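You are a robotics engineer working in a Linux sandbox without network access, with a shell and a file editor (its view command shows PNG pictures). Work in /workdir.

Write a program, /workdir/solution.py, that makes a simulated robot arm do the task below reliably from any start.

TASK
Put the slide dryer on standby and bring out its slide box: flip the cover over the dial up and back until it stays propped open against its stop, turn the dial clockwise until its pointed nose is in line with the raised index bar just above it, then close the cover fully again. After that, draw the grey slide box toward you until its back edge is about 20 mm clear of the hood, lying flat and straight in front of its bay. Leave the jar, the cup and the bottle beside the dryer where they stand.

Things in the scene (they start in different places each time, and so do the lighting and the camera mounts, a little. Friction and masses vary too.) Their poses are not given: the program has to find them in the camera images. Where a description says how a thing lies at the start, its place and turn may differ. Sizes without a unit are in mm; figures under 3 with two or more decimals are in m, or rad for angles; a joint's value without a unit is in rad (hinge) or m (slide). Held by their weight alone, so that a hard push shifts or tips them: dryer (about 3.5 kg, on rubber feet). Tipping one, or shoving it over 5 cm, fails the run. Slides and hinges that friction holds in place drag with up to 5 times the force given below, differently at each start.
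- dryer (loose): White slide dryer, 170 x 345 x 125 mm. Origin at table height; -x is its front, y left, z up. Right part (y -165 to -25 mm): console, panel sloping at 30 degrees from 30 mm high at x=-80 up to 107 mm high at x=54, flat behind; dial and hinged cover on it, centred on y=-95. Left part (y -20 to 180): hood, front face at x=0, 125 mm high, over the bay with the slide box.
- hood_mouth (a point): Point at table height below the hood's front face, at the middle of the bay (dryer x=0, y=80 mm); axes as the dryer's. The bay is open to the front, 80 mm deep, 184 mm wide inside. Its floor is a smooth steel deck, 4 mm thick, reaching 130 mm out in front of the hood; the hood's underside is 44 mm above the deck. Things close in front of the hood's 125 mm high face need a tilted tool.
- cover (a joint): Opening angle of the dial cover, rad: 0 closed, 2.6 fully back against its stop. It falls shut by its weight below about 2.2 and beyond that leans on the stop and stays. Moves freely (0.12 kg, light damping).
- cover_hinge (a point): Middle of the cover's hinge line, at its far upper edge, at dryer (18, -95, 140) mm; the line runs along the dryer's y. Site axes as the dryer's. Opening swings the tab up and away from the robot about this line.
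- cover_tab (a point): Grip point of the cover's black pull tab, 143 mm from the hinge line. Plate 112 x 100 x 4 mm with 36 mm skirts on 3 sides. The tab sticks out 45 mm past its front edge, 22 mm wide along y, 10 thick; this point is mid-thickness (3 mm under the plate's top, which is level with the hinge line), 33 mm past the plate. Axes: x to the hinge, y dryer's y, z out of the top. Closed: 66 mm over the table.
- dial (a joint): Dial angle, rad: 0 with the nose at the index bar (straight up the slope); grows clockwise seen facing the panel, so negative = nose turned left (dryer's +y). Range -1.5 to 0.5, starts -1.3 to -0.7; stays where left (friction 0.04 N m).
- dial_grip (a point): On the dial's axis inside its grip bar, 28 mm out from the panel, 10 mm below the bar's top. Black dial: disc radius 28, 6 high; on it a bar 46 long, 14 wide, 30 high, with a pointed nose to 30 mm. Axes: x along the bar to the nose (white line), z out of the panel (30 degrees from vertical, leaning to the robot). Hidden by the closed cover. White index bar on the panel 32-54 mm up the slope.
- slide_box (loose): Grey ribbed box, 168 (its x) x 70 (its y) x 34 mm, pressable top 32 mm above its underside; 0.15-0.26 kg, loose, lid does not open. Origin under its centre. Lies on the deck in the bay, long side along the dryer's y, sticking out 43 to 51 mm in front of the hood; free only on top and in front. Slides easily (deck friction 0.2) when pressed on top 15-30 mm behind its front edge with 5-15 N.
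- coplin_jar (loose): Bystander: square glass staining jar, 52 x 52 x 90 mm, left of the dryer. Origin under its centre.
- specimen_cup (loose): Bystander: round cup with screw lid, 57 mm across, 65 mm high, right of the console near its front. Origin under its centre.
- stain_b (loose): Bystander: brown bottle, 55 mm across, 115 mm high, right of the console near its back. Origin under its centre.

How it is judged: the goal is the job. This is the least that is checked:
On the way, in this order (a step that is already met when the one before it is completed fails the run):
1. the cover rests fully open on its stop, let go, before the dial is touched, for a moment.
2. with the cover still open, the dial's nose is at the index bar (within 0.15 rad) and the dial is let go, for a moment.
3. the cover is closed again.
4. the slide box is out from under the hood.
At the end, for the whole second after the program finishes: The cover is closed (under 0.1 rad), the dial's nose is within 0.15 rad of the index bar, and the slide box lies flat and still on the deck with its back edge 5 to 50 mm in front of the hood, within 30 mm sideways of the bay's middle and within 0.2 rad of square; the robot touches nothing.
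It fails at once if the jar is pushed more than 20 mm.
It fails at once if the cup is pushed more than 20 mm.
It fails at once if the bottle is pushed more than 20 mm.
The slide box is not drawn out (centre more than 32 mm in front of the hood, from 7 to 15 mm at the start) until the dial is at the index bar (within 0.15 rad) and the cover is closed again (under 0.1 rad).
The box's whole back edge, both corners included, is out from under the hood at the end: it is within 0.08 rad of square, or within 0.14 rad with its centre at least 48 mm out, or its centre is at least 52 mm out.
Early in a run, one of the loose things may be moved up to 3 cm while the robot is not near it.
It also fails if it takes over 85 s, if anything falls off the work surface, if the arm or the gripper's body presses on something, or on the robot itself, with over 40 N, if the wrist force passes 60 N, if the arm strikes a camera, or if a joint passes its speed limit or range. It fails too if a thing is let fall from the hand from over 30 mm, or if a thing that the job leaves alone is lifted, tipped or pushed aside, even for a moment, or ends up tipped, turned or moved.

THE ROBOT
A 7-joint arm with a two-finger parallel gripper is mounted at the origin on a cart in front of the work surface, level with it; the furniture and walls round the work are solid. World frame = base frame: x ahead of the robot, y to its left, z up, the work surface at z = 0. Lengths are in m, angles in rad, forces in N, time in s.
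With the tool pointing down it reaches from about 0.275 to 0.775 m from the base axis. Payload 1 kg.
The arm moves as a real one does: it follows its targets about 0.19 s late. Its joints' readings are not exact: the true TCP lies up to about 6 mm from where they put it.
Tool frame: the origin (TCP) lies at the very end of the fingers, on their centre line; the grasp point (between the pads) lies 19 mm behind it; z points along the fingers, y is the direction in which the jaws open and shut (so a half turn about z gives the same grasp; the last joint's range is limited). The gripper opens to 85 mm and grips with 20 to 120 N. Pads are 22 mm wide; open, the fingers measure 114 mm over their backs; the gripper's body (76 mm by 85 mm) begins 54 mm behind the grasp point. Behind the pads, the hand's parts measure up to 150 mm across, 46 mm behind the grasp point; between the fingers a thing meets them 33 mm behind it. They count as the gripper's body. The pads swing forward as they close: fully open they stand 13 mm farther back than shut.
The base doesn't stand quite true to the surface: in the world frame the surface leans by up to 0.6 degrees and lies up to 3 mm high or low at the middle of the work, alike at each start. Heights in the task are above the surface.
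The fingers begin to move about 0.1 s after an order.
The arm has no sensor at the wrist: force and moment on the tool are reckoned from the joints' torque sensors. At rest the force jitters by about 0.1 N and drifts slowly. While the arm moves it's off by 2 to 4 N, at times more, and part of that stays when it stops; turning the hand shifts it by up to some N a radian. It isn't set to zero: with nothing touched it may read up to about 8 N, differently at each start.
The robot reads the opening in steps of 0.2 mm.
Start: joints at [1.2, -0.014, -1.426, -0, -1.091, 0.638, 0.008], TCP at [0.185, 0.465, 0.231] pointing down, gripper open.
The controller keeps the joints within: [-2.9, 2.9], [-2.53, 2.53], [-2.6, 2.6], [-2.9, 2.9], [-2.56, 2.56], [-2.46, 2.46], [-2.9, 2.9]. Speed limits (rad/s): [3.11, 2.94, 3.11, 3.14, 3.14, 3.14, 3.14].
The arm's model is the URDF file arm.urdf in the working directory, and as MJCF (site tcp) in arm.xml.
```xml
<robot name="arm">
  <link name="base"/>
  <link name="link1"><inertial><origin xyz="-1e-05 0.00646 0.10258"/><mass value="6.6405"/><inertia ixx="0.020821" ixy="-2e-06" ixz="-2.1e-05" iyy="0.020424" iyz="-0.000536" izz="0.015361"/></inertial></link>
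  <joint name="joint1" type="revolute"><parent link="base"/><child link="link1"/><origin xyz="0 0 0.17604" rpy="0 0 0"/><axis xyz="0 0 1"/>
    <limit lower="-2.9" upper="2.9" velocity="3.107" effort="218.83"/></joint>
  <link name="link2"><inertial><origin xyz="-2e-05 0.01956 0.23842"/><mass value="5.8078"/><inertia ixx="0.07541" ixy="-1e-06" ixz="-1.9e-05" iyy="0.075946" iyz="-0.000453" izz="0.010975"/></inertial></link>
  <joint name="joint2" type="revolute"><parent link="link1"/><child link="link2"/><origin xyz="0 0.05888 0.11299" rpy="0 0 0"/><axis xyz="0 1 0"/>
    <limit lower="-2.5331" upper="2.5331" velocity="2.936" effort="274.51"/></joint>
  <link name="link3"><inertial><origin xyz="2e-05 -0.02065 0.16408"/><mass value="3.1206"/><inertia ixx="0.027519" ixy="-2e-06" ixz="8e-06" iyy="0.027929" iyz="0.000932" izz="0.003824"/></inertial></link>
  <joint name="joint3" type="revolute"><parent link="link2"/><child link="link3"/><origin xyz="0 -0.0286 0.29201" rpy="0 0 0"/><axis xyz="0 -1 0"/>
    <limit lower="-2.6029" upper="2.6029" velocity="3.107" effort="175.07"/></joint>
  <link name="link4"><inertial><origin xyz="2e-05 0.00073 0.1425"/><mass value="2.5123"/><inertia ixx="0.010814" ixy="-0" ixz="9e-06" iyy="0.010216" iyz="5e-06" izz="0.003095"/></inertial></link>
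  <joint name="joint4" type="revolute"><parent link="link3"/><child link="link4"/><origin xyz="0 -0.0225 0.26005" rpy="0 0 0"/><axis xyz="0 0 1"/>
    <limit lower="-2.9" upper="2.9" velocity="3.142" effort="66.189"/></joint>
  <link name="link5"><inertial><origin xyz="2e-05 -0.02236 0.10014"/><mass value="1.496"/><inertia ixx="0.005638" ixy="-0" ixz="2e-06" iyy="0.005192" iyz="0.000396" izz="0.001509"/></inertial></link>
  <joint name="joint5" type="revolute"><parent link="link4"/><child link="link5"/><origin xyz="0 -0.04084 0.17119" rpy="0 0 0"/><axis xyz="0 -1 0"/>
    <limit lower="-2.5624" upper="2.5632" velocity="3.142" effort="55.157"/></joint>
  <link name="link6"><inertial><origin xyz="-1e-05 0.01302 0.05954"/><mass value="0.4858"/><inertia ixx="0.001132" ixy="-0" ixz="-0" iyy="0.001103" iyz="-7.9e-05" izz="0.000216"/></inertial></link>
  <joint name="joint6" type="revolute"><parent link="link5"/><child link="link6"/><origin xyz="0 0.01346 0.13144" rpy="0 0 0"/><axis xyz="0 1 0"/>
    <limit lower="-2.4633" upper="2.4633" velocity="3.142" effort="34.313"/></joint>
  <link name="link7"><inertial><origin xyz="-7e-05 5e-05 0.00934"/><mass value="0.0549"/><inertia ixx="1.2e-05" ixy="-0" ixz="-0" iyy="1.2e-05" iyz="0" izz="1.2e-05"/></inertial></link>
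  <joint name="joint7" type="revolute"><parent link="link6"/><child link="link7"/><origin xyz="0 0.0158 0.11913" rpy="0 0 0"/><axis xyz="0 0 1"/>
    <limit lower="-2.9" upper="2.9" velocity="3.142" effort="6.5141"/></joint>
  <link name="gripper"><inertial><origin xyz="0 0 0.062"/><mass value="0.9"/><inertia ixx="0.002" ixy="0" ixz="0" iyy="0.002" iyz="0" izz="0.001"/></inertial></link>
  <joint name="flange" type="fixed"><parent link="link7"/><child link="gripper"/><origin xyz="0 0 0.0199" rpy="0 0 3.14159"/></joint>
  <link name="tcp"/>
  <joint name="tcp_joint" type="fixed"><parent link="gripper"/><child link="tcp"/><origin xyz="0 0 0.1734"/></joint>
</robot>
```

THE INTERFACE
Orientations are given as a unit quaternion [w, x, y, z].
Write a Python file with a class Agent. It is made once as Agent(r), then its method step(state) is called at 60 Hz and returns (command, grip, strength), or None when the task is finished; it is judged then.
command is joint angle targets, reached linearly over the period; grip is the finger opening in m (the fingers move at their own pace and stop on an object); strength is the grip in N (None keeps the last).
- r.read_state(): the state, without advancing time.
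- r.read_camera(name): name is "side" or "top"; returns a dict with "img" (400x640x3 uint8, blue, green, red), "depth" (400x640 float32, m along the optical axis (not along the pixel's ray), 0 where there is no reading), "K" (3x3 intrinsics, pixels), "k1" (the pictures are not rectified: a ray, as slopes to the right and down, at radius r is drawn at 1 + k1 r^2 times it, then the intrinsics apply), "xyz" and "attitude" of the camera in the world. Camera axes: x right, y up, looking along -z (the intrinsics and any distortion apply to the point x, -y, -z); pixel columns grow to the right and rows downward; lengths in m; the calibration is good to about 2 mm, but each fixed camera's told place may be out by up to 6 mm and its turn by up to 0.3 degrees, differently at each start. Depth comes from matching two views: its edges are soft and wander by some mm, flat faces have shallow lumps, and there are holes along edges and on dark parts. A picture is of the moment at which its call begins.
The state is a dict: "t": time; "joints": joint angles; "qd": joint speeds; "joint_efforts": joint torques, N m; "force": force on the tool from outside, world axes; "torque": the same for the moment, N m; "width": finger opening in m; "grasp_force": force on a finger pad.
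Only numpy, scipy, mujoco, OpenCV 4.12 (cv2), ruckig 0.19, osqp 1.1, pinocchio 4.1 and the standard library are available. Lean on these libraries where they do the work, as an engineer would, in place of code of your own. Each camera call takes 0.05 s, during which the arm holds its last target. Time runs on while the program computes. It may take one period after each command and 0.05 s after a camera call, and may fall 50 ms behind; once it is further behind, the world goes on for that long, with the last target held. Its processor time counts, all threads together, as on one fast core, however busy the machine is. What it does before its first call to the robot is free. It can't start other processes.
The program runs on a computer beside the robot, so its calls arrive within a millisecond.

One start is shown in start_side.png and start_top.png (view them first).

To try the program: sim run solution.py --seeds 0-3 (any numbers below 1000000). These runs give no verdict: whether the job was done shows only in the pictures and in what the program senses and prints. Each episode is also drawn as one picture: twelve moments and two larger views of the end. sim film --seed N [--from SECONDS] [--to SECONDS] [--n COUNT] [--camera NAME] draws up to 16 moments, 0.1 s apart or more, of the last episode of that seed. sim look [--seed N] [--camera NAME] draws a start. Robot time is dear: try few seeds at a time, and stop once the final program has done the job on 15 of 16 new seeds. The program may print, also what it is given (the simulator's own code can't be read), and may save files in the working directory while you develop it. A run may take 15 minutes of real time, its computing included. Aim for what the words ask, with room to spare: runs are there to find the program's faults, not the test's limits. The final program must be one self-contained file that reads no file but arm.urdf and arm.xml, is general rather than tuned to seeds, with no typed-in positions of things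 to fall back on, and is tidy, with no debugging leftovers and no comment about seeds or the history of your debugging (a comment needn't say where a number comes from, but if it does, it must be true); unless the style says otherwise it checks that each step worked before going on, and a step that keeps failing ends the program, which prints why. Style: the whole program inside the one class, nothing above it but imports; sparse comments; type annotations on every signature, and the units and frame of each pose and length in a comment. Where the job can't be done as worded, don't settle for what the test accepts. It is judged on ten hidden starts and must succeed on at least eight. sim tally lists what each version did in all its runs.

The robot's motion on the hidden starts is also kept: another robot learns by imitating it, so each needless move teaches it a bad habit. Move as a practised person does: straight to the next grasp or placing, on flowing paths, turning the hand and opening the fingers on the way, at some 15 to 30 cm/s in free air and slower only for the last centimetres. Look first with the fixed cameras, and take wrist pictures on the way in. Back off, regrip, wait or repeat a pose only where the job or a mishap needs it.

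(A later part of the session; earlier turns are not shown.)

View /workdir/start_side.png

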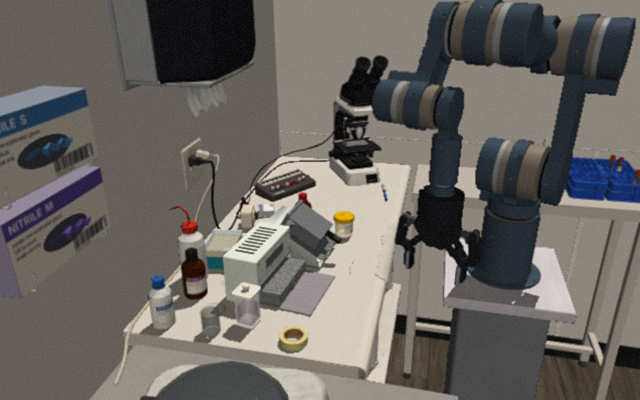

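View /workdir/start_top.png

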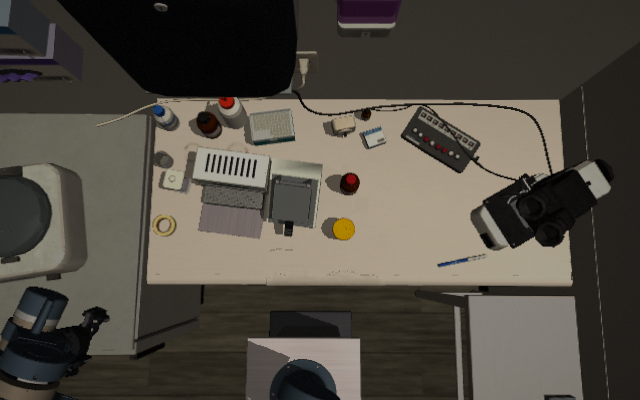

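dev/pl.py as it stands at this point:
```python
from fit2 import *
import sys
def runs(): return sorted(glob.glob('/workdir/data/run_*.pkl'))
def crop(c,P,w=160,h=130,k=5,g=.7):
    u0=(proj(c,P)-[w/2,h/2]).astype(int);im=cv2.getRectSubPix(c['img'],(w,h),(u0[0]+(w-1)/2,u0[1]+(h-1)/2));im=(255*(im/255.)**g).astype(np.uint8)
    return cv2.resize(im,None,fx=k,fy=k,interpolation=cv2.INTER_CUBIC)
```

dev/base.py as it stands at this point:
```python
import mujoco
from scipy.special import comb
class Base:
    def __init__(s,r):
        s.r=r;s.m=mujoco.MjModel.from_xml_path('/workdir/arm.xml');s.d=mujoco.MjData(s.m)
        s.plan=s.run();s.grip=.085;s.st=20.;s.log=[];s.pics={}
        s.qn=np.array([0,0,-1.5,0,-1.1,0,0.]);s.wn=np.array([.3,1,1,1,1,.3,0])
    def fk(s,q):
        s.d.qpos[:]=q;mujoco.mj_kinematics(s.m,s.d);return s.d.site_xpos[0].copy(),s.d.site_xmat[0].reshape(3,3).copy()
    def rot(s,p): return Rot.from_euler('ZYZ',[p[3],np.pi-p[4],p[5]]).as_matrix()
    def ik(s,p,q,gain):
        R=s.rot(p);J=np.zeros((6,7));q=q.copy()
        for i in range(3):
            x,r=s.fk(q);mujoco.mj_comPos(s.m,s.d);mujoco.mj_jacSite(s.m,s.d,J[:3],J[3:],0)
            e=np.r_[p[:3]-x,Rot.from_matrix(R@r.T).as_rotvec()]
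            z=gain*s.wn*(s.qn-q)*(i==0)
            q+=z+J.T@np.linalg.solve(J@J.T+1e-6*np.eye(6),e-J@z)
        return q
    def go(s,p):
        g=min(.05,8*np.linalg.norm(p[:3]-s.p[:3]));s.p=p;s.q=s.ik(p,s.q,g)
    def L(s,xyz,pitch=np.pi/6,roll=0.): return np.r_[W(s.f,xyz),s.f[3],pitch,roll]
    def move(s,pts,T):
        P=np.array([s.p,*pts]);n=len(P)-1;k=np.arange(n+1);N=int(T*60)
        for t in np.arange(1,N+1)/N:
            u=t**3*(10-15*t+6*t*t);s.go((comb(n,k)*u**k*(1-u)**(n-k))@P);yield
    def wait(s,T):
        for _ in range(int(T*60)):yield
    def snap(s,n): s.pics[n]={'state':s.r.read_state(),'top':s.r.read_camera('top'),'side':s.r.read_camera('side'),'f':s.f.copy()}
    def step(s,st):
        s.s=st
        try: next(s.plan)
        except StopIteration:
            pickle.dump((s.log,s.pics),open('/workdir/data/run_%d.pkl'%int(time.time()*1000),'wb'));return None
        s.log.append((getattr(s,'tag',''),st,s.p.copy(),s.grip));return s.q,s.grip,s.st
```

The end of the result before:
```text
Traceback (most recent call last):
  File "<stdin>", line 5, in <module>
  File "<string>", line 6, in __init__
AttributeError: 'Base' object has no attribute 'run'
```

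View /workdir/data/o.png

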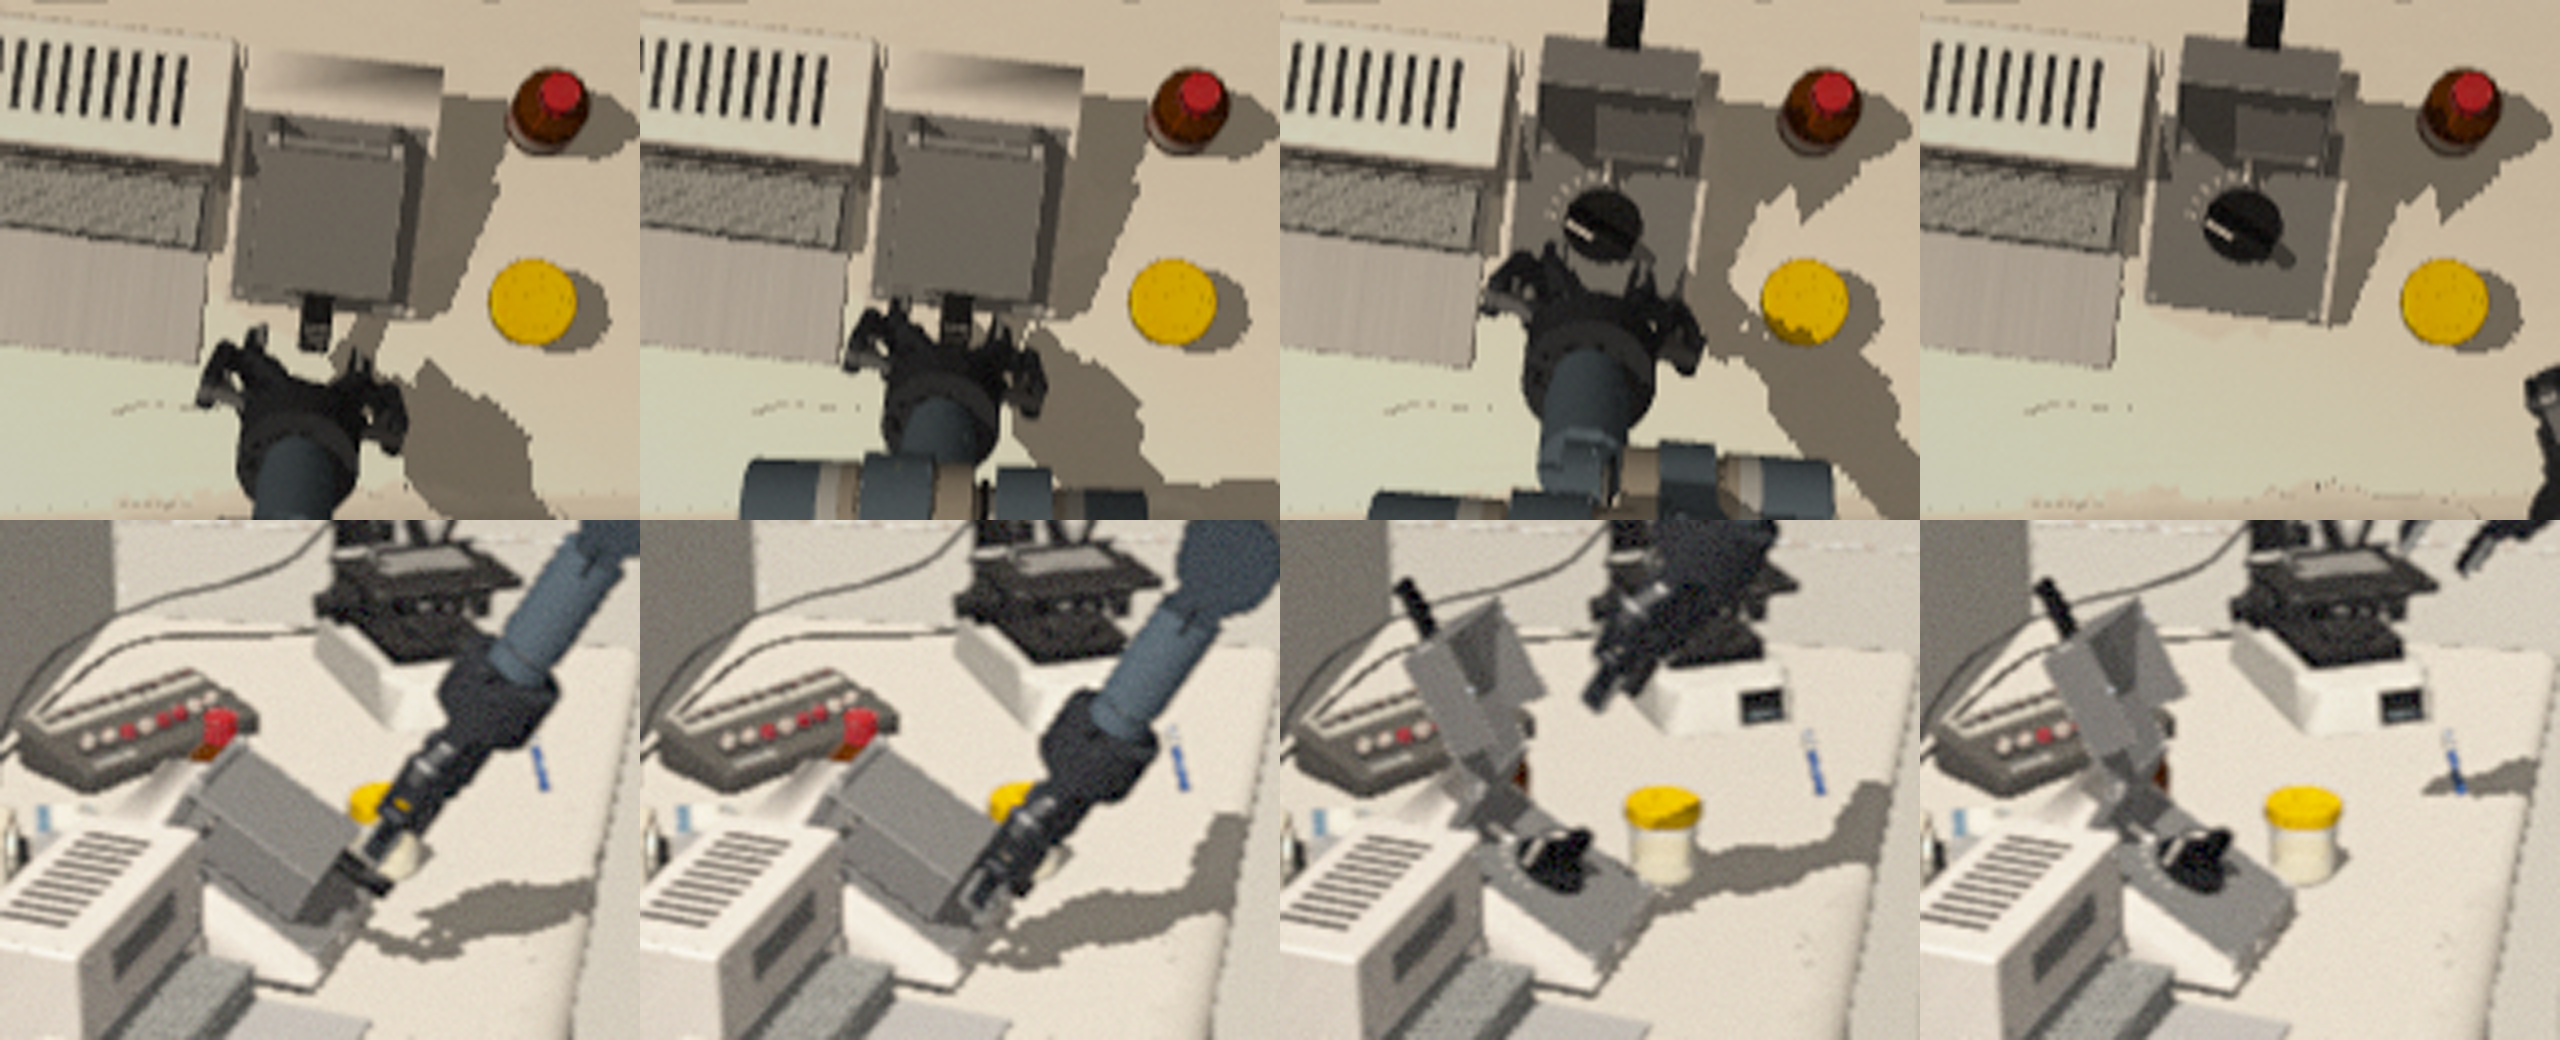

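```bash
cd /workdir/dev; python - <<'E'
from pl import *
exec(open('base.py').read())
np.set_printoptions(precision=2,suppress=True,linewidth=200)
log,pics=pickle.load(open(runs()[-1],'rb'))
Base.run=lambda s:0
B=Base(None)
t=np.array([l[1]['t'] for l in log]);X=np.array([B.fk(l[1]['joints'])[0] for l in log]);P=np.array([l[2][:3] for l in log])
i=[k for k,l in enumerate(log) if l[0]=='centre']
for k in i[:51:3]:print(round(t[k],2),(P[k]-P[i[0]])*1e3,(X[k]-P[i[0]])*1e3)
from scipy.signal import lfilter
best=[]
for dl in range(0,14):
  for tau in np.arange(.01,.2,.01):
    a=np.exp(-1/60/tau);Y=lfilter([1-a],[1,-a],P-P[0],axis=0)+P[0];Y=np.roll(Y,dl,0);best.append((np.std((Y-X)[20:170]),dl,tau))
print(sorted(best)[:3])
c=pics['clear']['top'];p=np.array([ 0.56133746,0.03006489,0.00359329,-0.13243054])
out=[]
for h in(0.0,.006,.038):
    a,y=np.mgrid[.15:0:-.00025,.07:-.07:-.00025]
    L=np.stack([-.08+a*C-h*S,y-.095,.03+a*S+h*C],-1);uv=proj(c,W(p,L)).astype(np.float32)
    im=cv2.remap(c['img'],uv[...,0],uv[...,1],cv2.INTER_CUBIC);im=(255*(im/255.)**.5).astype(np.uint8)
    im[::40,::4]=(0,0,255);im[::4,::40]=(0,0,255);im[:,280]=(255,0,0);im[280]=(255,0,0);out.append(im)
cv2.imwrite('../data/o.png',np.hstack(out))
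E
```

View /workdir/data/o.png

```text
5.35 [0. 0. 0.] [-0.04 -0.02 -0.02]
5.4 [-0.03 -0.19  0.  ] [-0.15 -0.56 -0.04]
5.45 [-0.11 -0.84  0.  ] [-0.24 -1.12 -0.03]
5.5 [-0.26 -1.92  0.  ] [-0.01 -1.28  0.11]
5.55 [-0.43 -3.2   0.  ] [-0.01 -1.7   0.16]
5.6 [-0.58 -4.37  0.  ] [ 0.07 -2.53  0.3 ]
5.65 [-0.69 -5.18  0.  ] [ 0.23 -3.15  0.42]
5.7 [-0.73 -5.51  0.  ] [ 0.31 -3.69  0.42]
5.75 [-0.74 -5.54  0.  ] [ 0.37 -4.41  0.41]
5.8 [-0.74 -5.54  0.  ] [ 0.39 -5.16  0.4 ]
5.85 [-0.74 -5.54  0.  ] [ 0.4  -5.67  0.4 ]
5.9 [-0.74 -5.54  0.  ] [ 0.6  -5.58  0.52]
5.95 [-0.74 -5.54  0.  ] [ 0.99 -4.75  0.81]
6.0 [-0.74 -5.54  0.  ] [ 0.92 -4.93  0.85]
6.05 [-0.74 -5.54  0.  ] [ 0.92 -4.98  0.87]
6.1 [-0.74 -5.54  0.  ] [ 0.9  -4.98  0.87]
6.15 [-0.74 -5.54  0.  ] [ 0.89 -4.99  0.86]
[(np.float64(0.0011479445710844652), 7, np.float64(0.09)), (np.float64(0.0012676818050743716), 8, np.float64(0.06999999999999999)), (np.float64(0.0013357740136835526), 6, np.float64(0.11))]
```

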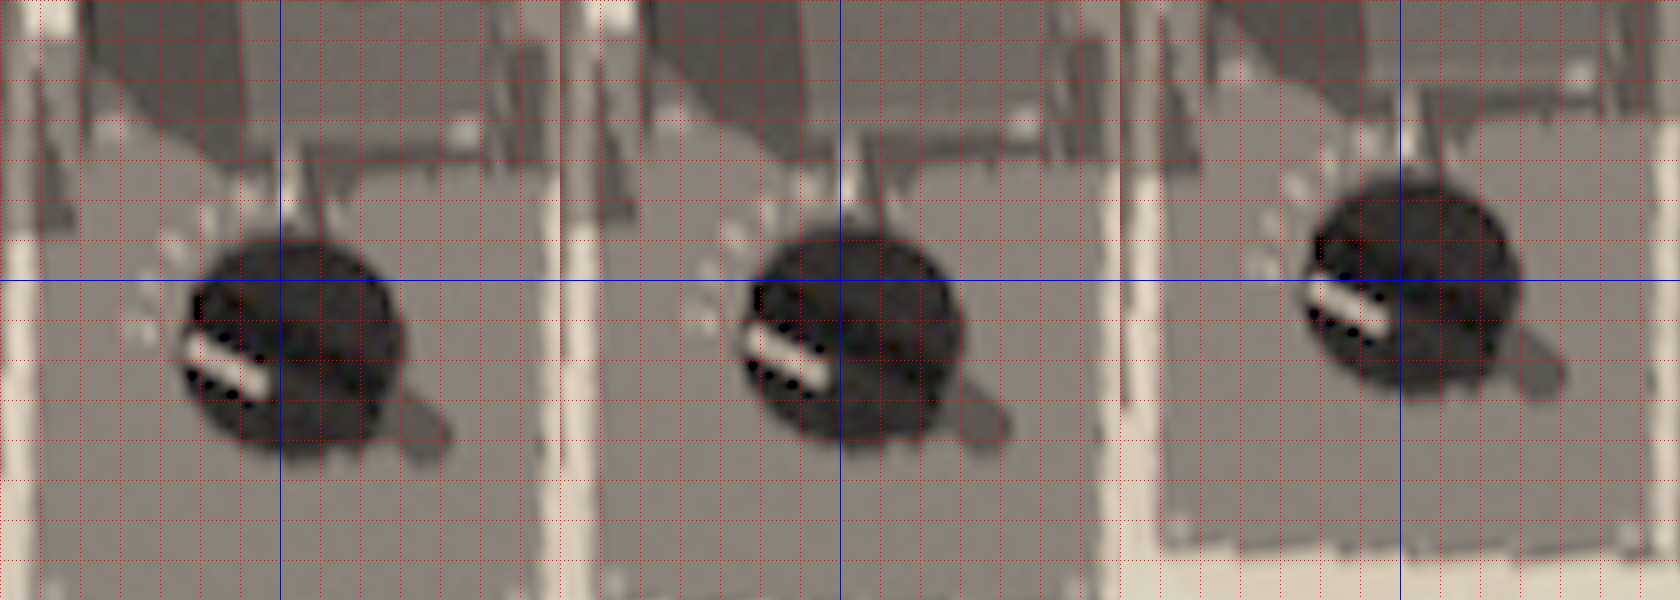

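```bash
cd /workdir; cat > solution.py <<'E'
from typing import Any, Callable, Generator, Iterator, Optional

import cv2
import mujoco
import numpy as np
import ruckig
from scipy.interpolate import BPoly
from scipy.ndimage import map_coordinates
from scipy.spatial.transform import Rotation


class Agent:
    """Opens the dial cover, sets the dial, closes the cover and draws out the slide box.

    Lengths are in m, angles in rad, forces in N and times in s. The frames are:
    world   the base frame, as the joint readings give it;
    seen    the world as the top camera gives it: seen = world + self.shift;
    dryer   origin at table height, -x its front, y left, z up.
    A place is [x, y, z, yaw] of the dryer, seen frame.
    A pose is [x, y, z, yaw, pitch, roll] of the TCP, world frame; pitch swings the
    fingertips from straight down towards the yaw heading, roll turns about the fingers.
    """

    DT = 1 / 60  # s
    TRIES = 3
    POSTURE = np.array([0.0, 0.0, -1.5, 0.0, -1.1, 0.0, 0.0])  # rad
    POSTURE_WEIGHT = np.array([0.3, 1.0, 1.0, 1.0, 1.0, 0.3, 0.0])
    GRASP_DEPTH = 0.019  # m from the TCP back to the grasp point
    PAD_HALF = 0.011  # m

    # Dryer frame, m and rad.
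    SLOPE = np.pi / 6
    UPHILL = np.array([np.cos(SLOPE), 0.0, np.sin(SLOPE)])
    OUTWARD = np.array([-np.sin(SLOPE), 0.0, np.cos(SLOPE)])
    LEFT = np.array([0.0, 1.0, 0.0])
    PANEL_FOOT = np.array([-0.080, -0.095, 0.030])
    HINGE = np.array([0.018, -0.095, 0.140])
    COVER_STOP = 2.6
    TAB_RADIUS = 0.143
    TAB_WIDTH = 0.022
    BAR_WIDTH = 0.014
    BAR_TOP = 0.038  # out from the panel
    BAY_Y = 0.080
    BOX_TOP = 0.036
    BOX_DEPTH = 0.070
    BOX_GAP = 0.020  # wanted between the box's back edge and the hood

    def __init__(self, r: Any) -> None:
        cv2.setNumThreads(1)
        self.robot = r
        self.model = mujoco.MjModel.from_xml_path("arm.xml")
        self.data = mujoco.MjData(self.model)
        self.edges = self.dryer_edges()
        self.state = r.read_state()
        self.joints = self.state["joints"].copy()
        tcp, axes = self.forward(self.joints)
        self.pose = np.r_[tcp, np.arctan2(axes[1, 0], axes[0, 0]), 0.0, 0.0]
        self.grip = self.state["width"]
        self.strength = 20.0
        self.place = np.zeros(4)
        self.shift = np.zeros(3)  # m
        self.force_zero = np.zeros(3)  # N, world axes
        self.view: dict = {}
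        self.job = self.run()

    def step(self, state: dict) -> Optional[tuple[np.ndarray, float, float]]:
        self.state = state
        try:
            next(self.job)
        except StopIteration:
            return None
        except RuntimeError as failure:
            print(f"Stopped: {failure}")
            return None
        return self.joints, self.grip, self.strength

    # The job

    def run(self) -> Iterator[None]:
        yield from self.open_cover()
        yield from self.set_dial()
        yield from self.close_cover()
        yield from self.draw_box()

    def open_cover(self) -> Iterator[None]:
        self.look()
        self.find_dryer()
        for _ in range(self.TRIES):
            yield from self.reach_over_tab()
            yield from self.move([self.tab_pose(0.0)], speed=0.12)
            if not (yield from self.grasp(self.TAB_WIDTH, 20.0)):
                yield from self.release(0.065)
                yield from self.move([self.tab_pose(0.0, 0.05)])
                continue
            yield from self.swing_cover(0.0, self.COVER_STOP - 0.03)
            yield from self.release(0.040)
            yield from self.move(self.skirt_detour() + [self.dial_lookout(-0.5)])
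            self.look()
            if self.cover_is_at(self.COVER_STOP):
                return
        raise RuntimeError("the cover would not open and stay on its stop")

    def reach_over_tab(self) -> Iterator[None]:
        """Stop short of the closed tab and line the camera up with the fingertips there."""
        self.grip = 0.065
        for _ in range(self.TRIES):
            goal = self.tab_pose(0.0, 0.05)
            span = np.linalg.norm(goal[:2] - self.pose[:2])
            via = (self.pose + goal) / 2
            via[:2] *= 1 + 0.4 * span
            via[2] += 0.1 * span
            yield from self.move([via, goal])
            yield from self.wait(0.1)
            self.look()
            self.find_dryer()
            if np.linalg.norm(self.tab_pose(0.0, 0.05)[:3] - goal[:3]) < 0.01 and self.find_fingers():
                return
        raise RuntimeError("the fingertips could not be seen over the cover's tab")

    def set_dial(self) -> Iterator[None]:
        for attempt in range(self.TRIES + 1):
            self.track_dryer()
            centre, angle = self.find_dial()
            if abs(angle) < 0.1:
                return
            if attempt == self.TRIES:
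                break
            hold = centre + (self.BAR_TOP - 0.018) * self.OUTWARD  # TCP, dryer frame
            self.grip = 0.036
            yield from self.move([self.hand_pose(hold + d * self.OUTWARD, roll=angle)
                                  for d in (0.06, 0.04, 0.0)], speed=0.2)
            if (yield from self.grasp(self.BAR_WIDTH, 30.0)):
                yield from self.move([self.hand_pose(hold)], speed=0.13, yielding=True)
                yield from self.wait(0.15)
            yield from self.release(0.040)
            yield from self.move([self.hand_pose(hold + 0.06 * self.OUTWARD, roll=self.pose[5]),
                                  self.dial_lookout(0.0)])
            self.look()
        raise RuntimeError(f"the dial stays {angle:.2f} rad from the index bar")

    def close_cover(self) -> Iterator[None]:
        for _ in range(self.TRIES):
            self.grip = 0.045
            yield from self.move(self.skirt_detour()[::-1] + [self.tab_pose(self.COVER_STOP)])
            if (yield from self.grasp(self.TAB_WIDTH, 20.0)):
                yield from self.swing_cover(self.COVER_STOP, 0.01)
                yield from self.release(0.040)
            else:
                yield from self.release(0.045)
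                yield from self.move(self.skirt_detour() + [self.dial_lookout(0.0)])
            self.look()
            self.track_dryer()
            if self.cover_is_at(0.0):
                return
            yield from self.move([self.dial_lookout(0.0)])
        raise RuntimeError("the cover would not close")

    def swing_cover(self, start: float, end: float) -> Iterator[None]:
        """Carry the held tab between two cover angles; it pivots between the pads."""
        first = self.pose - self.tab_pose(start)
        yield from self.follow(lambda u: self.tab_pose(start + u * (end - start)) + first,
                               speed=0.18, yielding=True)
        yield from self.wait(0.15)

    def draw_box(self) -> Iterator[None]:
        pitch = 0.61
        edge = self.PAD_HALF * np.array([np.cos(pitch), 0.0, np.sin(pitch)])  # lowest pad edge to TCP
        up = np.array([0.0, 0.0, 1.0])
        for attempt in range(self.TRIES + 1):
            front, side, turn = self.find_box()
            gap = -front - self.BOX_DEPTH
            if abs(gap - self.BOX_GAP) < 0.008 and abs(side - self.BAY_Y) < 0.02 and abs(turn) < 0.14:
                return
            if attempt == self.TRIES:
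                break
            press = np.array([min(front + 0.018, -0.024), side, self.BOX_TOP]) + edge  # TCP, dryer frame
            rise = self.pose + np.r_[self.heading(self.OUTWARD) * 0.09, 0.0, 0.0, 0.0]
            over = self.hand_pose(press + 0.09 * self.OUTWARD, pitch)
            yield from self.move([rise, over, self.hand_pose(press + 0.009 * up, pitch)], shut_at=0.25)
            if (yield from self.touch_down(0.025)):
                pull = np.array([gap - self.BOX_GAP, self.BAY_Y - side, 0.0])
                yield from self.drag(self.heading(pull), 9.0)
            yield from self.move([self.pose + np.r_[0.03 * up, 0.0, 0.0, 0.0],
                                  self.hand_pose(np.array([-0.13, self.BAY_Y, 0.12]), pitch)])
            self.look()
            self.track_dryer()
        raise RuntimeError(f"the slide box stays {gap:.3f} m clear of the hood, turned {turn:.2f} rad")

    # Poses

    def heading(self, vector: np.ndarray) -> np.ndarray:
        """Turn vectors from the dryer's axes to the world's."""
        c, s = np.cos(self.place[3]), np.sin(self.place[3])
        return vector @ np.array([[c, s, 0.0], [-s, c, 0.0], [0.0, 0.0, 1.0]])

    def seen(self, points: np.ndarray) -> np.ndarray:
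        """Dryer-frame points in the seen frame."""
        return self.heading(points) + self.place[:3]

    def hand_pose(self, tcp: np.ndarray, pitch: float = SLOPE, roll: float = 0.0) -> np.ndarray:
        """Pose for a dryer-frame TCP position."""
        return np.r_[self.seen(tcp) - self.shift, self.place[3], pitch, roll]

    def on_cover(self, angle: float, radius: float, left: float = 0.0, under: float = 0.0) -> np.ndarray:
        """Dryer-frame point, given from the hinge's middle and below the plate's top."""
        c, s = np.cos(angle - self.SLOPE), np.sin(angle - self.SLOPE)
        return self.HINGE + [-radius * c - under * s, left, radius * s - under * c]

    def tab_pose(self, angle: float, back: float = 0.0) -> np.ndarray:
        """Pose holding the tab at a cover angle, or drawn back from it along the fingers."""
        tab = self.on_cover(angle, self.TAB_RADIUS - 0.002, under=0.003)
        return self.hand_pose(tab + (back - self.GRASP_DEPTH) * self.OUTWARD)

    def skirt_detour(self) -> list[np.ndarray]:
        """Control poses that lead from the open cover's tab over its front skirt."""
        return [self.tab_pose(self.COVER_STOP, 0.08),
                self.hand_pose(self.HINGE + [-0.05, 0.0, 0.16])]

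    def dial_lookout(self, roll: float) -> np.ndarray:
        """Pose over the panel from which the hand does not hide the dial."""
        return self.hand_pose(self.PANEL_FOOT + 0.07 * self.UPHILL + 0.15 * self.OUTWARD, roll=roll)

    # Motion

    def forward(self, joints: np.ndarray) -> tuple[np.ndarray, np.ndarray]:
        """TCP position and axes, world frame."""
        self.data.qpos[:] = joints
        mujoco.mj_kinematics(self.model, self.data)
        return self.data.site_xpos[0].copy(), self.data.site_xmat[0].reshape(3, 3).copy()

    def command(self, pose: np.ndarray) -> None:
        axes = Rotation.from_euler("ZYZ", [pose[3], np.pi - pose[4], np.pi + pose[5]]).as_matrix()
        # The spare joint settles only while the hand travels.
        gain = min(0.04, 8 * np.linalg.norm(pose[:3] - self.pose[:3]))
        drift = gain * self.POSTURE_WEIGHT * (self.POSTURE - self.joints)
        joints, jac = self.joints.copy(), np.zeros((6, 7))
        for spare in (drift, np.zeros(7), np.zeros(7)):
            tcp, now = self.forward(joints)
            mujoco.mj_comPos(self.model, self.data)
            mujoco.mj_jacSite(self.model, self.data, jac[:3], jac[3:], 0)
            error = np.r_[pose[:3] - tcp, Rotation.from_matrix(axes @ now.T).as_rotvec()]
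            joints += spare + jac.T @ np.linalg.solve(jac @ jac.T + 1e-6 * np.eye(6), error - jac @ spare)
        too_fast = np.abs(joints - self.joints).max() > 2.7 * self.DT
        if too_fast or (np.abs(joints) > self.model.jnt_range[:, 1] - 0.03).any():
            raise RuntimeError("the arm cannot follow the path within its joint limits")
        self.joints, self.pose = joints, pose

    def pace(self, length: float, speed: float) -> np.ndarray:
        """Distance covered at each tick of a jerk-limited move from rest to rest."""
        limits, trajectory = ruckig.InputParameter(1), ruckig.Trajectory(1)
        limits.current_position, limits.target_position = [0.0], [length]
        limits.max_velocity, limits.max_acceleration, limits.max_jerk = [speed], [0.7], [4.0]
        ruckig.Ruckig(1).calculate(limits, trajectory)
        times = np.arange(self.DT, trajectory.duration + self.DT, self.DT)
        return np.array([trajectory.at_time(min(t, trajectory.duration))[0][0] for t in times])

    def follow(self, path: Callable[[float], np.ndarray], speed: float, yielding: bool = False,
               shut_at: float = np.inf) -> Iterator[None]:
        """Run along path(0..1), giving way to forces if yielding, and shut the fingers from shut_at."""
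        knots = np.linspace(0.0, 1.0, 50)
        steps = np.diff([path(u) for u in knots], axis=0) * [1, 1, 1, 0.12, 0.12, 0.12]  # m
        run = np.r_[0.0, np.cumsum(np.linalg.norm(steps, axis=1))]
        give = np.zeros(6)
        for u in np.interp(self.pace(run[-1], speed), run, knots):
            if yielding:
                force = self.force()
                size = np.linalg.norm(force)
                give[:3] += 0.0005 * self.DT * force * max(0.0, 1 - 2.5 / max(size, 0.1))
            if u >= shut_at:
                self.grip = 0.0
            self.command(path(u) + give)
            yield

    def move(self, controls: list[np.ndarray], speed: float = 0.28, yielding: bool = False,
             shut_at: float = np.inf) -> Iterator[None]:
        """Follow the Bezier curve from the present pose through control poses to the last."""
        curve = BPoly(np.array([self.pose, *controls])[:, None], [0.0, 1.0])
        yield from self.follow(curve, speed, yielding, shut_at)

    def wait(self, seconds: float) -> Iterator[None]:
        for _ in range(round(seconds / self.DT)):
            yield

    def force(self) -> np.ndarray:
        """Contact force on the tool, world axes."""
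        return self.state["force"] - self.force_zero

    def zero_force(self, ticks: int) -> Iterator[None]:
        readings = []
        for _ in range(ticks):
            yield
            readings.append(self.state["force"])
        self.force_zero = np.mean(readings[-4:], axis=0)

    def grasp(self, width: float, strength: float) -> Generator[None, None, bool]:
        """Close on a part and tell whether the fingers stopped at its width."""
        yield from self.wait(0.1)
        self.grip, self.strength = 0.0, strength
        yield from self.zero_force(8)
        for _ in range(60):
            yield
            if self.state["grasp_force"] > 0.6 * strength:
                break
        return abs(self.state["width"] - width) < 0.005

    def release(self, opening: float) -> Iterator[None]:
        held = self.state["width"]
        self.grip = opening
        for _ in range(40):
            yield
            if self.state["width"] > held + 0.002:
                return
        raise RuntimeError("the fingers do not open")

    def touch_down(self, reach: float) -> Generator[None, None, bool]:
        """Lower the fingertips by up to reach and tell whether they met something."""
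        speed = 0.011  # m/s
        sink = np.array([0.0, 0.0, speed * self.DT, 0.0, 0.0, 0.0])
        readings = []
        for tick in range(round(reach / speed / self.DT)):
            self.command(self.pose - sink)
            yield
            readings.append(self.state["force"])
            if tick >= 12:
                self.force_zero = np.median(readings[-30:-3], axis=0)
                if np.mean(readings[-2:], axis=0)[2] - self.force_zero[2] > 2.5:
                    self.command(self.pose + 7 * sink)  # takes back most of the arm's lag
                    return True
        return False

    def drag(self, travel: np.ndarray, load: float) -> Iterator[None]:
        """Slide the fingertips by a level world-frame vector while pressing down with a load."""
        length = np.linalg.norm(travel)
        done = np.r_[np.zeros(8), self.pace(length, 0.05), np.full(10, length)] / length
        for share in np.diff(done):
            lift = 0.0003 * self.DT * (self.force()[2] - load)
            self.command(self.pose + np.r_[share * travel[:2], lift, 0.0, 0.0, 0.0])
            yield

    # Vision

    def look(self) -> None:
        self.state = self.robot.read_state()
        self.view = self.robot.read_camera("top")
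        turn = Rotation.from_quat(np.roll(self.view["attitude"], -1)).as_matrix()
        self.view["axes"] = turn * [1, -1, -1]
        self.view["grey"] = cv2.cvtColor(self.view["img"], cv2.COLOR_BGR2GRAY).astype(np.float32)

    def project(self, points: np.ndarray) -> tuple[list[np.ndarray], np.ndarray]:
        """Pixel [row, column] and depth of seen-frame points."""
        x, y, depth = np.moveaxis((points - self.view["xyz"]) @ self.view["axes"], -1, 0)
        k = self.view["K"]
        scale = (1 + self.view["k1"] * (x * x + y * y) / depth ** 2) / depth
        return [k[1, 1] * y * scale + k[1, 2], k[0, 0] * x * scale + k[0, 2]], depth

    def shade(self, points: np.ndarray) -> np.ndarray:
        """Grey level at seen-frame points."""
        return map_coordinates(self.view["grey"], self.project(points)[0], order=1)

    def excess(self, points: np.ndarray) -> np.ndarray:
        """How much nearer the camera the surface is than dryer-frame points; NaN where unread."""
        pixels, depth = self.project(self.seen(points))
        read = map_coordinates(self.view["depth"], pixels, order=0)
        return np.where(read > 0, depth - read, np.nan)

    def edge_offsets(self, points: np.ndarray, darker: np.ndarray, reach: float) -> np.ndarray:
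        """Distance from dryer-frame points along darker to a bright-to-dark edge; NaN if none."""
        along = np.arange(-reach - 0.002, reach + 0.00201, 0.0005)
        profile = self.shade(self.seen(points[:, None] + along[:, None] * darker[:, None]))
        fall = profile[:, :-8] - profile[:, 8:]
        best = fall.argmax(axis=1)
        found = (fall.max(axis=1) > 6) & (best > 0) & (best < fall.shape[1] - 1)
        return np.where(found, along[4:-4][best], np.nan)

    @staticmethod
    def robust_fit(design: np.ndarray, values: np.ndarray, scale: float) -> np.ndarray:
        """Linear least squares with Cauchy weights, leaving out NaN values."""
        known = np.isfinite(values)
        design, values, weight = design[known], values[known], np.ones(known.sum())
        for _ in range(6):
            fit = np.linalg.lstsq(design * weight[:, None], values * weight, rcond=None)[0]
            weight = 1 / np.hypot(1, (values - design @ fit) / scale)
        return fit

    def dryer_edges(self) -> tuple[np.ndarray, np.ndarray]:
        """Dryer-frame points on edges that show from above, and directions to their darker sides."""
        ahead, left = np.array([1.0, 0.0, 0.0]), self.LEFT
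        lines = [([0.0015, -0.015, 0.125], [0.0015, 0.175, 0.125], -ahead, 30),
                 ([-0.131, -0.005, 0.002], [-0.131, 0.165, 0.002], ahead, 30)]
        for s in (-1, 1):
            rim = self.PANEL_FOOT + s * 0.064 * left
            deck = self.BAY_Y + s * 0.0905
            lines += [(rim + 0.015 * self.UPHILL, rim + 0.11 * self.UPHILL, -s * left, 20),
                      ([-0.125, deck, 0.004], [-0.095, deck, 0.004], -s * left, 8),
                      (self.on_cover(0, 0.13, s * 0.011), self.on_cover(0, 0.152, s * 0.011), -s * left, 8)]
            for vent in self.BAY_Y + 0.016 * np.arange(-4, 5):
                end = [0.0483 + s * 0.025, vent, 0.125]
                lines += [([0.03, vent + s * 0.003, 0.125], [0.067, vent + s * 0.003, 0.125], -s * left, 3),
                          (end, end, -s * ahead, 1)]
        return (np.vstack([np.linspace(a, b, n) for a, b, _, n in lines]),
                np.vstack([np.tile(darker, (n, 1)) for _, _, darker, n in lines]))

    def dryer_height(self, x: np.ndarray, y: np.ndarray) -> np.ndarray:
        """Height of the closed dryer and its box over dryer-frame points."""
        rise = np.tan(self.SLOPE)
        bay, console = np.abs(y - self.BAY_Y), np.abs(y - self.HINGE[1])
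        return np.select(
            [(x > 0) & (x < 0.09) & (bay < 0.1), (x > -0.047) & (x <= 0) & (bay < 0.084),
             (x > -0.079) & (x < 0.018) & (console < 0.05), (x > -0.08) & (x < 0.09) & (console < 0.07)],
            [0.125, self.BOX_TOP, 0.14 + (x - 0.018) * rise, np.minimum(0.107, 0.03 + (x + 0.08) * rise)])

    def height_map(self, corner: np.ndarray, cell: float, shape: tuple[int, int]) -> np.ndarray:
        """Mean height of the low things on a seen-frame grid."""
        k, depth = self.view["K"], self.view["depth"][::2, ::2]
        row, col = 2 * np.indices(depth.shape)
        x, y = (col - k[0, 2]) / k[0, 0], (row - k[1, 2]) / k[1, 1]
        scale = depth / (1 + self.view["k1"] * (x * x + y * y))
        points = np.stack([x * scale, y * scale, depth], -1)[depth > 0] @ self.view["axes"].T + self.view["xyz"]
        index = np.floor((points[:, :2] - corner) / cell).astype(int)
        keep = (index >= 0).all(axis=1) & (index < shape).all(axis=1) & (np.abs(points[:, 2] - 0.07) < 0.1)
        flat = np.ravel_multi_index(index[keep].T, shape)
        total, count = (np.bincount(flat, w, np.prod(shape)) for w in (points[keep, 2], None))
        return (total / np.maximum(count, 1)).reshape(shape).astype(np.float32)

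    def find_dryer(self) -> None:
        """Search the arm's reach for the dryer's shape, then fit its edges."""
        corner, cell = np.array([0.2, -0.55]), 0.007  # m, seen frame
        heights = self.height_map(corner, cell, (100, 158))
        half = np.array([21, 30])
        x, y = np.mgrid[-half[0]:half[0] + 1, -half[1]:half[1] + 1] * cell
        matches = []
        for yaw in np.arange(-0.6, 0.61, 0.05):
            c, s = np.cos(yaw), np.sin(yaw)
            shape = self.dryer_height(c * x + s * y, c * y - s * x).astype(np.float32)
            _, score, _, at = cv2.minMaxLoc(cv2.matchTemplate(heights, shape, cv2.TM_CCOEFF_NORMED))
            matches.append((score, *(corner + (at[::-1] + half + 0.5) * cell), 0.0, yaw))
        score, *place = max(matches)
        if score < 0.6:
            raise RuntimeError("the dryer is not to be seen")
        self.place = np.array(place)
        x, y = np.meshgrid(np.r_[-0.115:-0.06:0.015, 0.015:0.08:0.02], np.linspace(0.0, 0.16, 14))
        flats = np.stack([x, y, np.where(x > 0, 0.125, 0.004)], -1)
        self.place[2] = np.nanmedian(self.excess(flats))
        self.shift[2] = self.place[2]  # the dryer stands on the work surface
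        self.track_dryer()

    def track_dryer(self) -> None:
        points, darker = self.edges
        design = np.c_[darker[:, :2], np.cross(points, darker)[:, 2]]
        for reach in (0.008, 0.007, 0.005, 0.004):
            offsets = self.edge_offsets(points, darker, reach)
            dx, dy, turn = self.robust_fit(design, offsets, 0.0015)
            self.place += np.r_[self.heading(np.array([dx, dy, 0.0])), turn]
        if np.mean(np.abs(offsets) < 0.002) < 0.4:
            raise RuntimeError("the dryer's edges do not show where they should")

    def find_fingers(self) -> bool:
        """Set the shift between camera and arm from where the two dark fingertips show."""
        tcp, axes = self.forward(self.state["joints"])
        inner, tip = self.state["width"] / 2, -0.006  # m, tool frame, at this opening
        dark, light = [], []
        for s in (-1, 1):
            for z in tip - np.arange(0.003, 0.025, 0.004):
                dark.append([self.PAD_HALF, s * (inner + 0.0035), z])
                light.append([self.PAD_HALF, s * (inner - 0.004), z])
            for z in tip - np.array([0.003, 0.007]):
                light.append([self.PAD_HALF, s * (inner + 0.011), z])
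            for y in inner + np.array([0.002, 0.0035, 0.005]):
                dark.append([self.PAD_HALF - 0.002, s * y, tip])
                light.append([self.PAD_HALF + 0.002, s * y, tip])
        grid = np.mgrid[-0.022:0.0221:0.001, -0.022:0.0221:0.001].reshape(2, -1).T
        shifts = np.c_[grid, np.full(len(grid), self.shift[2])]
        on, off = (np.log(10 + self.shade(tcp + np.array(p) @ axes.T + shifts[:, None])).mean(axis=1)
                   for p in (dark, light))
        contrast = off - on
        if contrast.max() < 0.4:
            return False
        self.shift = shifts[contrast > 0.97 * contrast.max()].mean(axis=0)
        return True

    def cover_is_at(self, angle: float) -> bool:
        plate = np.array([self.on_cover(angle, radius, left)
                          for radius in np.linspace(0.04, 0.08, 6) for left in np.linspace(-0.03, 0.03, 7)])
        return abs(np.nanmedian(self.excess(plate))) < (0.007 if angle == 0 else 0.025)

    def find_dial(self) -> tuple[np.ndarray, float]:
        """The dial's centre on the panel, dryer frame, and its angle."""
        def spokes(angles: np.ndarray) -> np.ndarray:
            return np.outer(np.cos(angles), self.UPHILL) - np.outer(np.sin(angles), self.LEFT)

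        ring = spokes(np.linspace(0, 2 * np.pi, 40, endpoint=False))
        centres = self.PANEL_FOOT + np.arange(0.035, 0.105, 0.0005)[:, None] * self.UPHILL
        rims = centres[:, None] + 0.005 * self.OUTWARD
        inside, outside = (np.log(10 + self.shade(self.seen(rims + r * ring))) for r in (0.0255, 0.0305))
        contrast = np.clip(outside - inside, 0.0, 1.0).mean(axis=1)
        centre = centres[contrast > 0.97 * contrast.max()].mean(axis=0)

        angles = np.arange(-1.6, 0.6, 0.01)
        line = centre + self.BAR_TOP * self.OUTWARD + spokes(angles)[:, None] * np.linspace(0.008, 0.024, 9)[:, None]
        beside = 0.005 * spokes(angles + np.pi / 2)[:, None]
        middle, left, right = (self.shade(self.seen(line + s * beside)) for s in (0, -1, 1))
        ridge = (middle - np.maximum(left, right)).mean(axis=1)
        if contrast.max() < 0.2 or ridge.max() < 10:
            raise RuntimeError("the dial is not to be seen")
        return centre, angles[ridge > 0.8 * ridge.max()].mean()

    def find_box(self) -> tuple[float, float, float]:
        """The middle of the box's front edge (x, y) and its turn from square, dryer frame."""
        x, y = np.mgrid[-0.125:-0.01:0.002, -0.02:0.181:0.002]
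        top = np.abs(self.excess(np.stack([x, y, np.full_like(x, self.BOX_TOP)], -1))) < 0.016
        top = cv2.morphologyEx(top.astype(np.uint8), cv2.MORPH_OPEN, np.ones((3, 3))) > 0
        if top.sum() < 400:
            raise RuntimeError("the slide box is not to be seen")
        side = y[top].mean()
        across = np.linspace(-0.07, 0.07, 50)
        design = np.c_[np.ones(50), -across]
        front, turn = np.percentile(x[top], 2), 0.0
        for reach in (0.01, 0.006, 0.004):
            foot = np.c_[front - turn * across, side + across, np.full(50, 0.005)]
            offsets = self.edge_offsets(foot, np.tile([1.0, 0.0, 0.0], (50, 1)), reach)
            front, turn = self.robust_fit(design, offsets, 0.0015) + [front, turn]
        return front, side, turn
E
cat > dev/hook.py <<'E'

import pickle, time
_A=Agent
class Agent(_A):
    def __init__(s,r):
        s.log=[];s.pics=[];s.tag='';s.side=False
        super().__init__(r)
    def step(s,st):
        o=super().step(st)
        g=s.job;names=[]
        while g is not None and getattr(g,'gi_frame',None):
            names.append(g.gi_code.co_name);g=g.gi_yieldfrom
        s.log.append(('/'.join(n for n in names[1:] if n!='follow'),st,s.pose.copy(),s.grip,s.force_zero.copy(),s.place.copy(),s.shift.copy()))
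        if o is None:
            n='/workdir/data/run_%d.pkl'%int(time.time()*1e6);print(n)
            pickle.dump((s.log,s.pics),open(n,'wb'))
        return o
    def look(s):
        super().look();s.pics.append(dict(view=s.view,state=s.state))
def _wrap(n):
    f=getattr(_A,n)
    def g(s,*a):
        t=time.process_time();o=f(s,*a);np.set_printoptions(precision=4,suppress=True,legacy='1.25')
        s.pics[-1].update(place=s.place.copy(),shift=s.shift.copy());s.pics[-1][n]=o
        x={'track_dryer':s.place,'find_fingers':(o,s.shift)}.get(n,o)
        if n=='find_box':x=np.array(x)
        print('%.2f'%s.state['t'],n,x,'%dms'%(1e3*(time.process_time()-t)));return o
    setattr(Agent,n,g)
for _n in('track_dryer','find_fingers','cover_is_at','find_dial','find_box'):_wrap(_n)
E
cat > dev/go.sh <<'E'
cd /workdir; cat solution.py dev/hook.py > dev/logged.py; sim run dev/logged.py --seeds $1
E
cat > dev/off.py <<'E'
import sys,os;os.chdir('/workdir');sys.path.insert(0,'/workdir')
from pl import *
from solution import Agent
np.set_printoptions(precision=4,suppress=True,linewidth=200)
class R:
    def __init__(s,st,c):s.st=st;s.c=c
    def read_state(s):return s.st
    def read_camera(s,n):return s.c
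def mk(st,c):
    a=Agent(R(st,c));a.look();return a
if __name__=='__main__':
  for d in load():
    a=mk(d['state'],d['top'][0]);t=time.time();a.find_dryer();print(time.time()-t,a.place,np.array(a.find_box()),a.cover_is_at(0),a.cover_is_at(2.6),a.pose)
  log,pics=pickle.load(open(runs()[0],'rb'))
  a=mk(pics['pre']['state'],pics['pre']['top']);a.find_dryer();print(a.place,a.find_fingers(),a.shift)
  a.robot.c=pics['dial']['top'];a.look();a.track_dryer();print(a.place,a.find_dial(),a.cover_is_at(0),a.cover_is_at(2.6))
E
cd dev; python off.py
```

```text
0.05267190933227539 [ 0.5609  0.03    0.0046 -0.1368] [-0.0448  0.0784 -0.0189] True False [0.1847 0.4642 0.2307 1.192  0.     0.    ]
0.031170129776000977 [ 0.548   0.0345 -0.0001  0.035 ] [-0.0492  0.0782 -0.0166] True False [0.1848 0.4643 0.2307 1.192  0.     0.    ]
0.03316020965576172 [ 0.5388 -0.0251  0.0096 -0.1686] [-0.0431  0.0821  0.0064] True False [0.1848 0.4643 0.2307 1.192  0.     0.    ]
0.026530742645263672 [ 0.5645  0.0264 -0.002   0.1519] [-0.0495  0.0798 -0.014 ] True False [0.1848 0.4642 0.2307 1.192  0.     0.    ]
[ 0.561   0.0301  0.004  -0.1367] True [0.017 0.003 0.004]
[ 0.5584  0.028   0.004  -0.1408] (array([-0.0202, -0.095 ,  0.0645]), np.float64(-1.0799999999999994)) False True
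```

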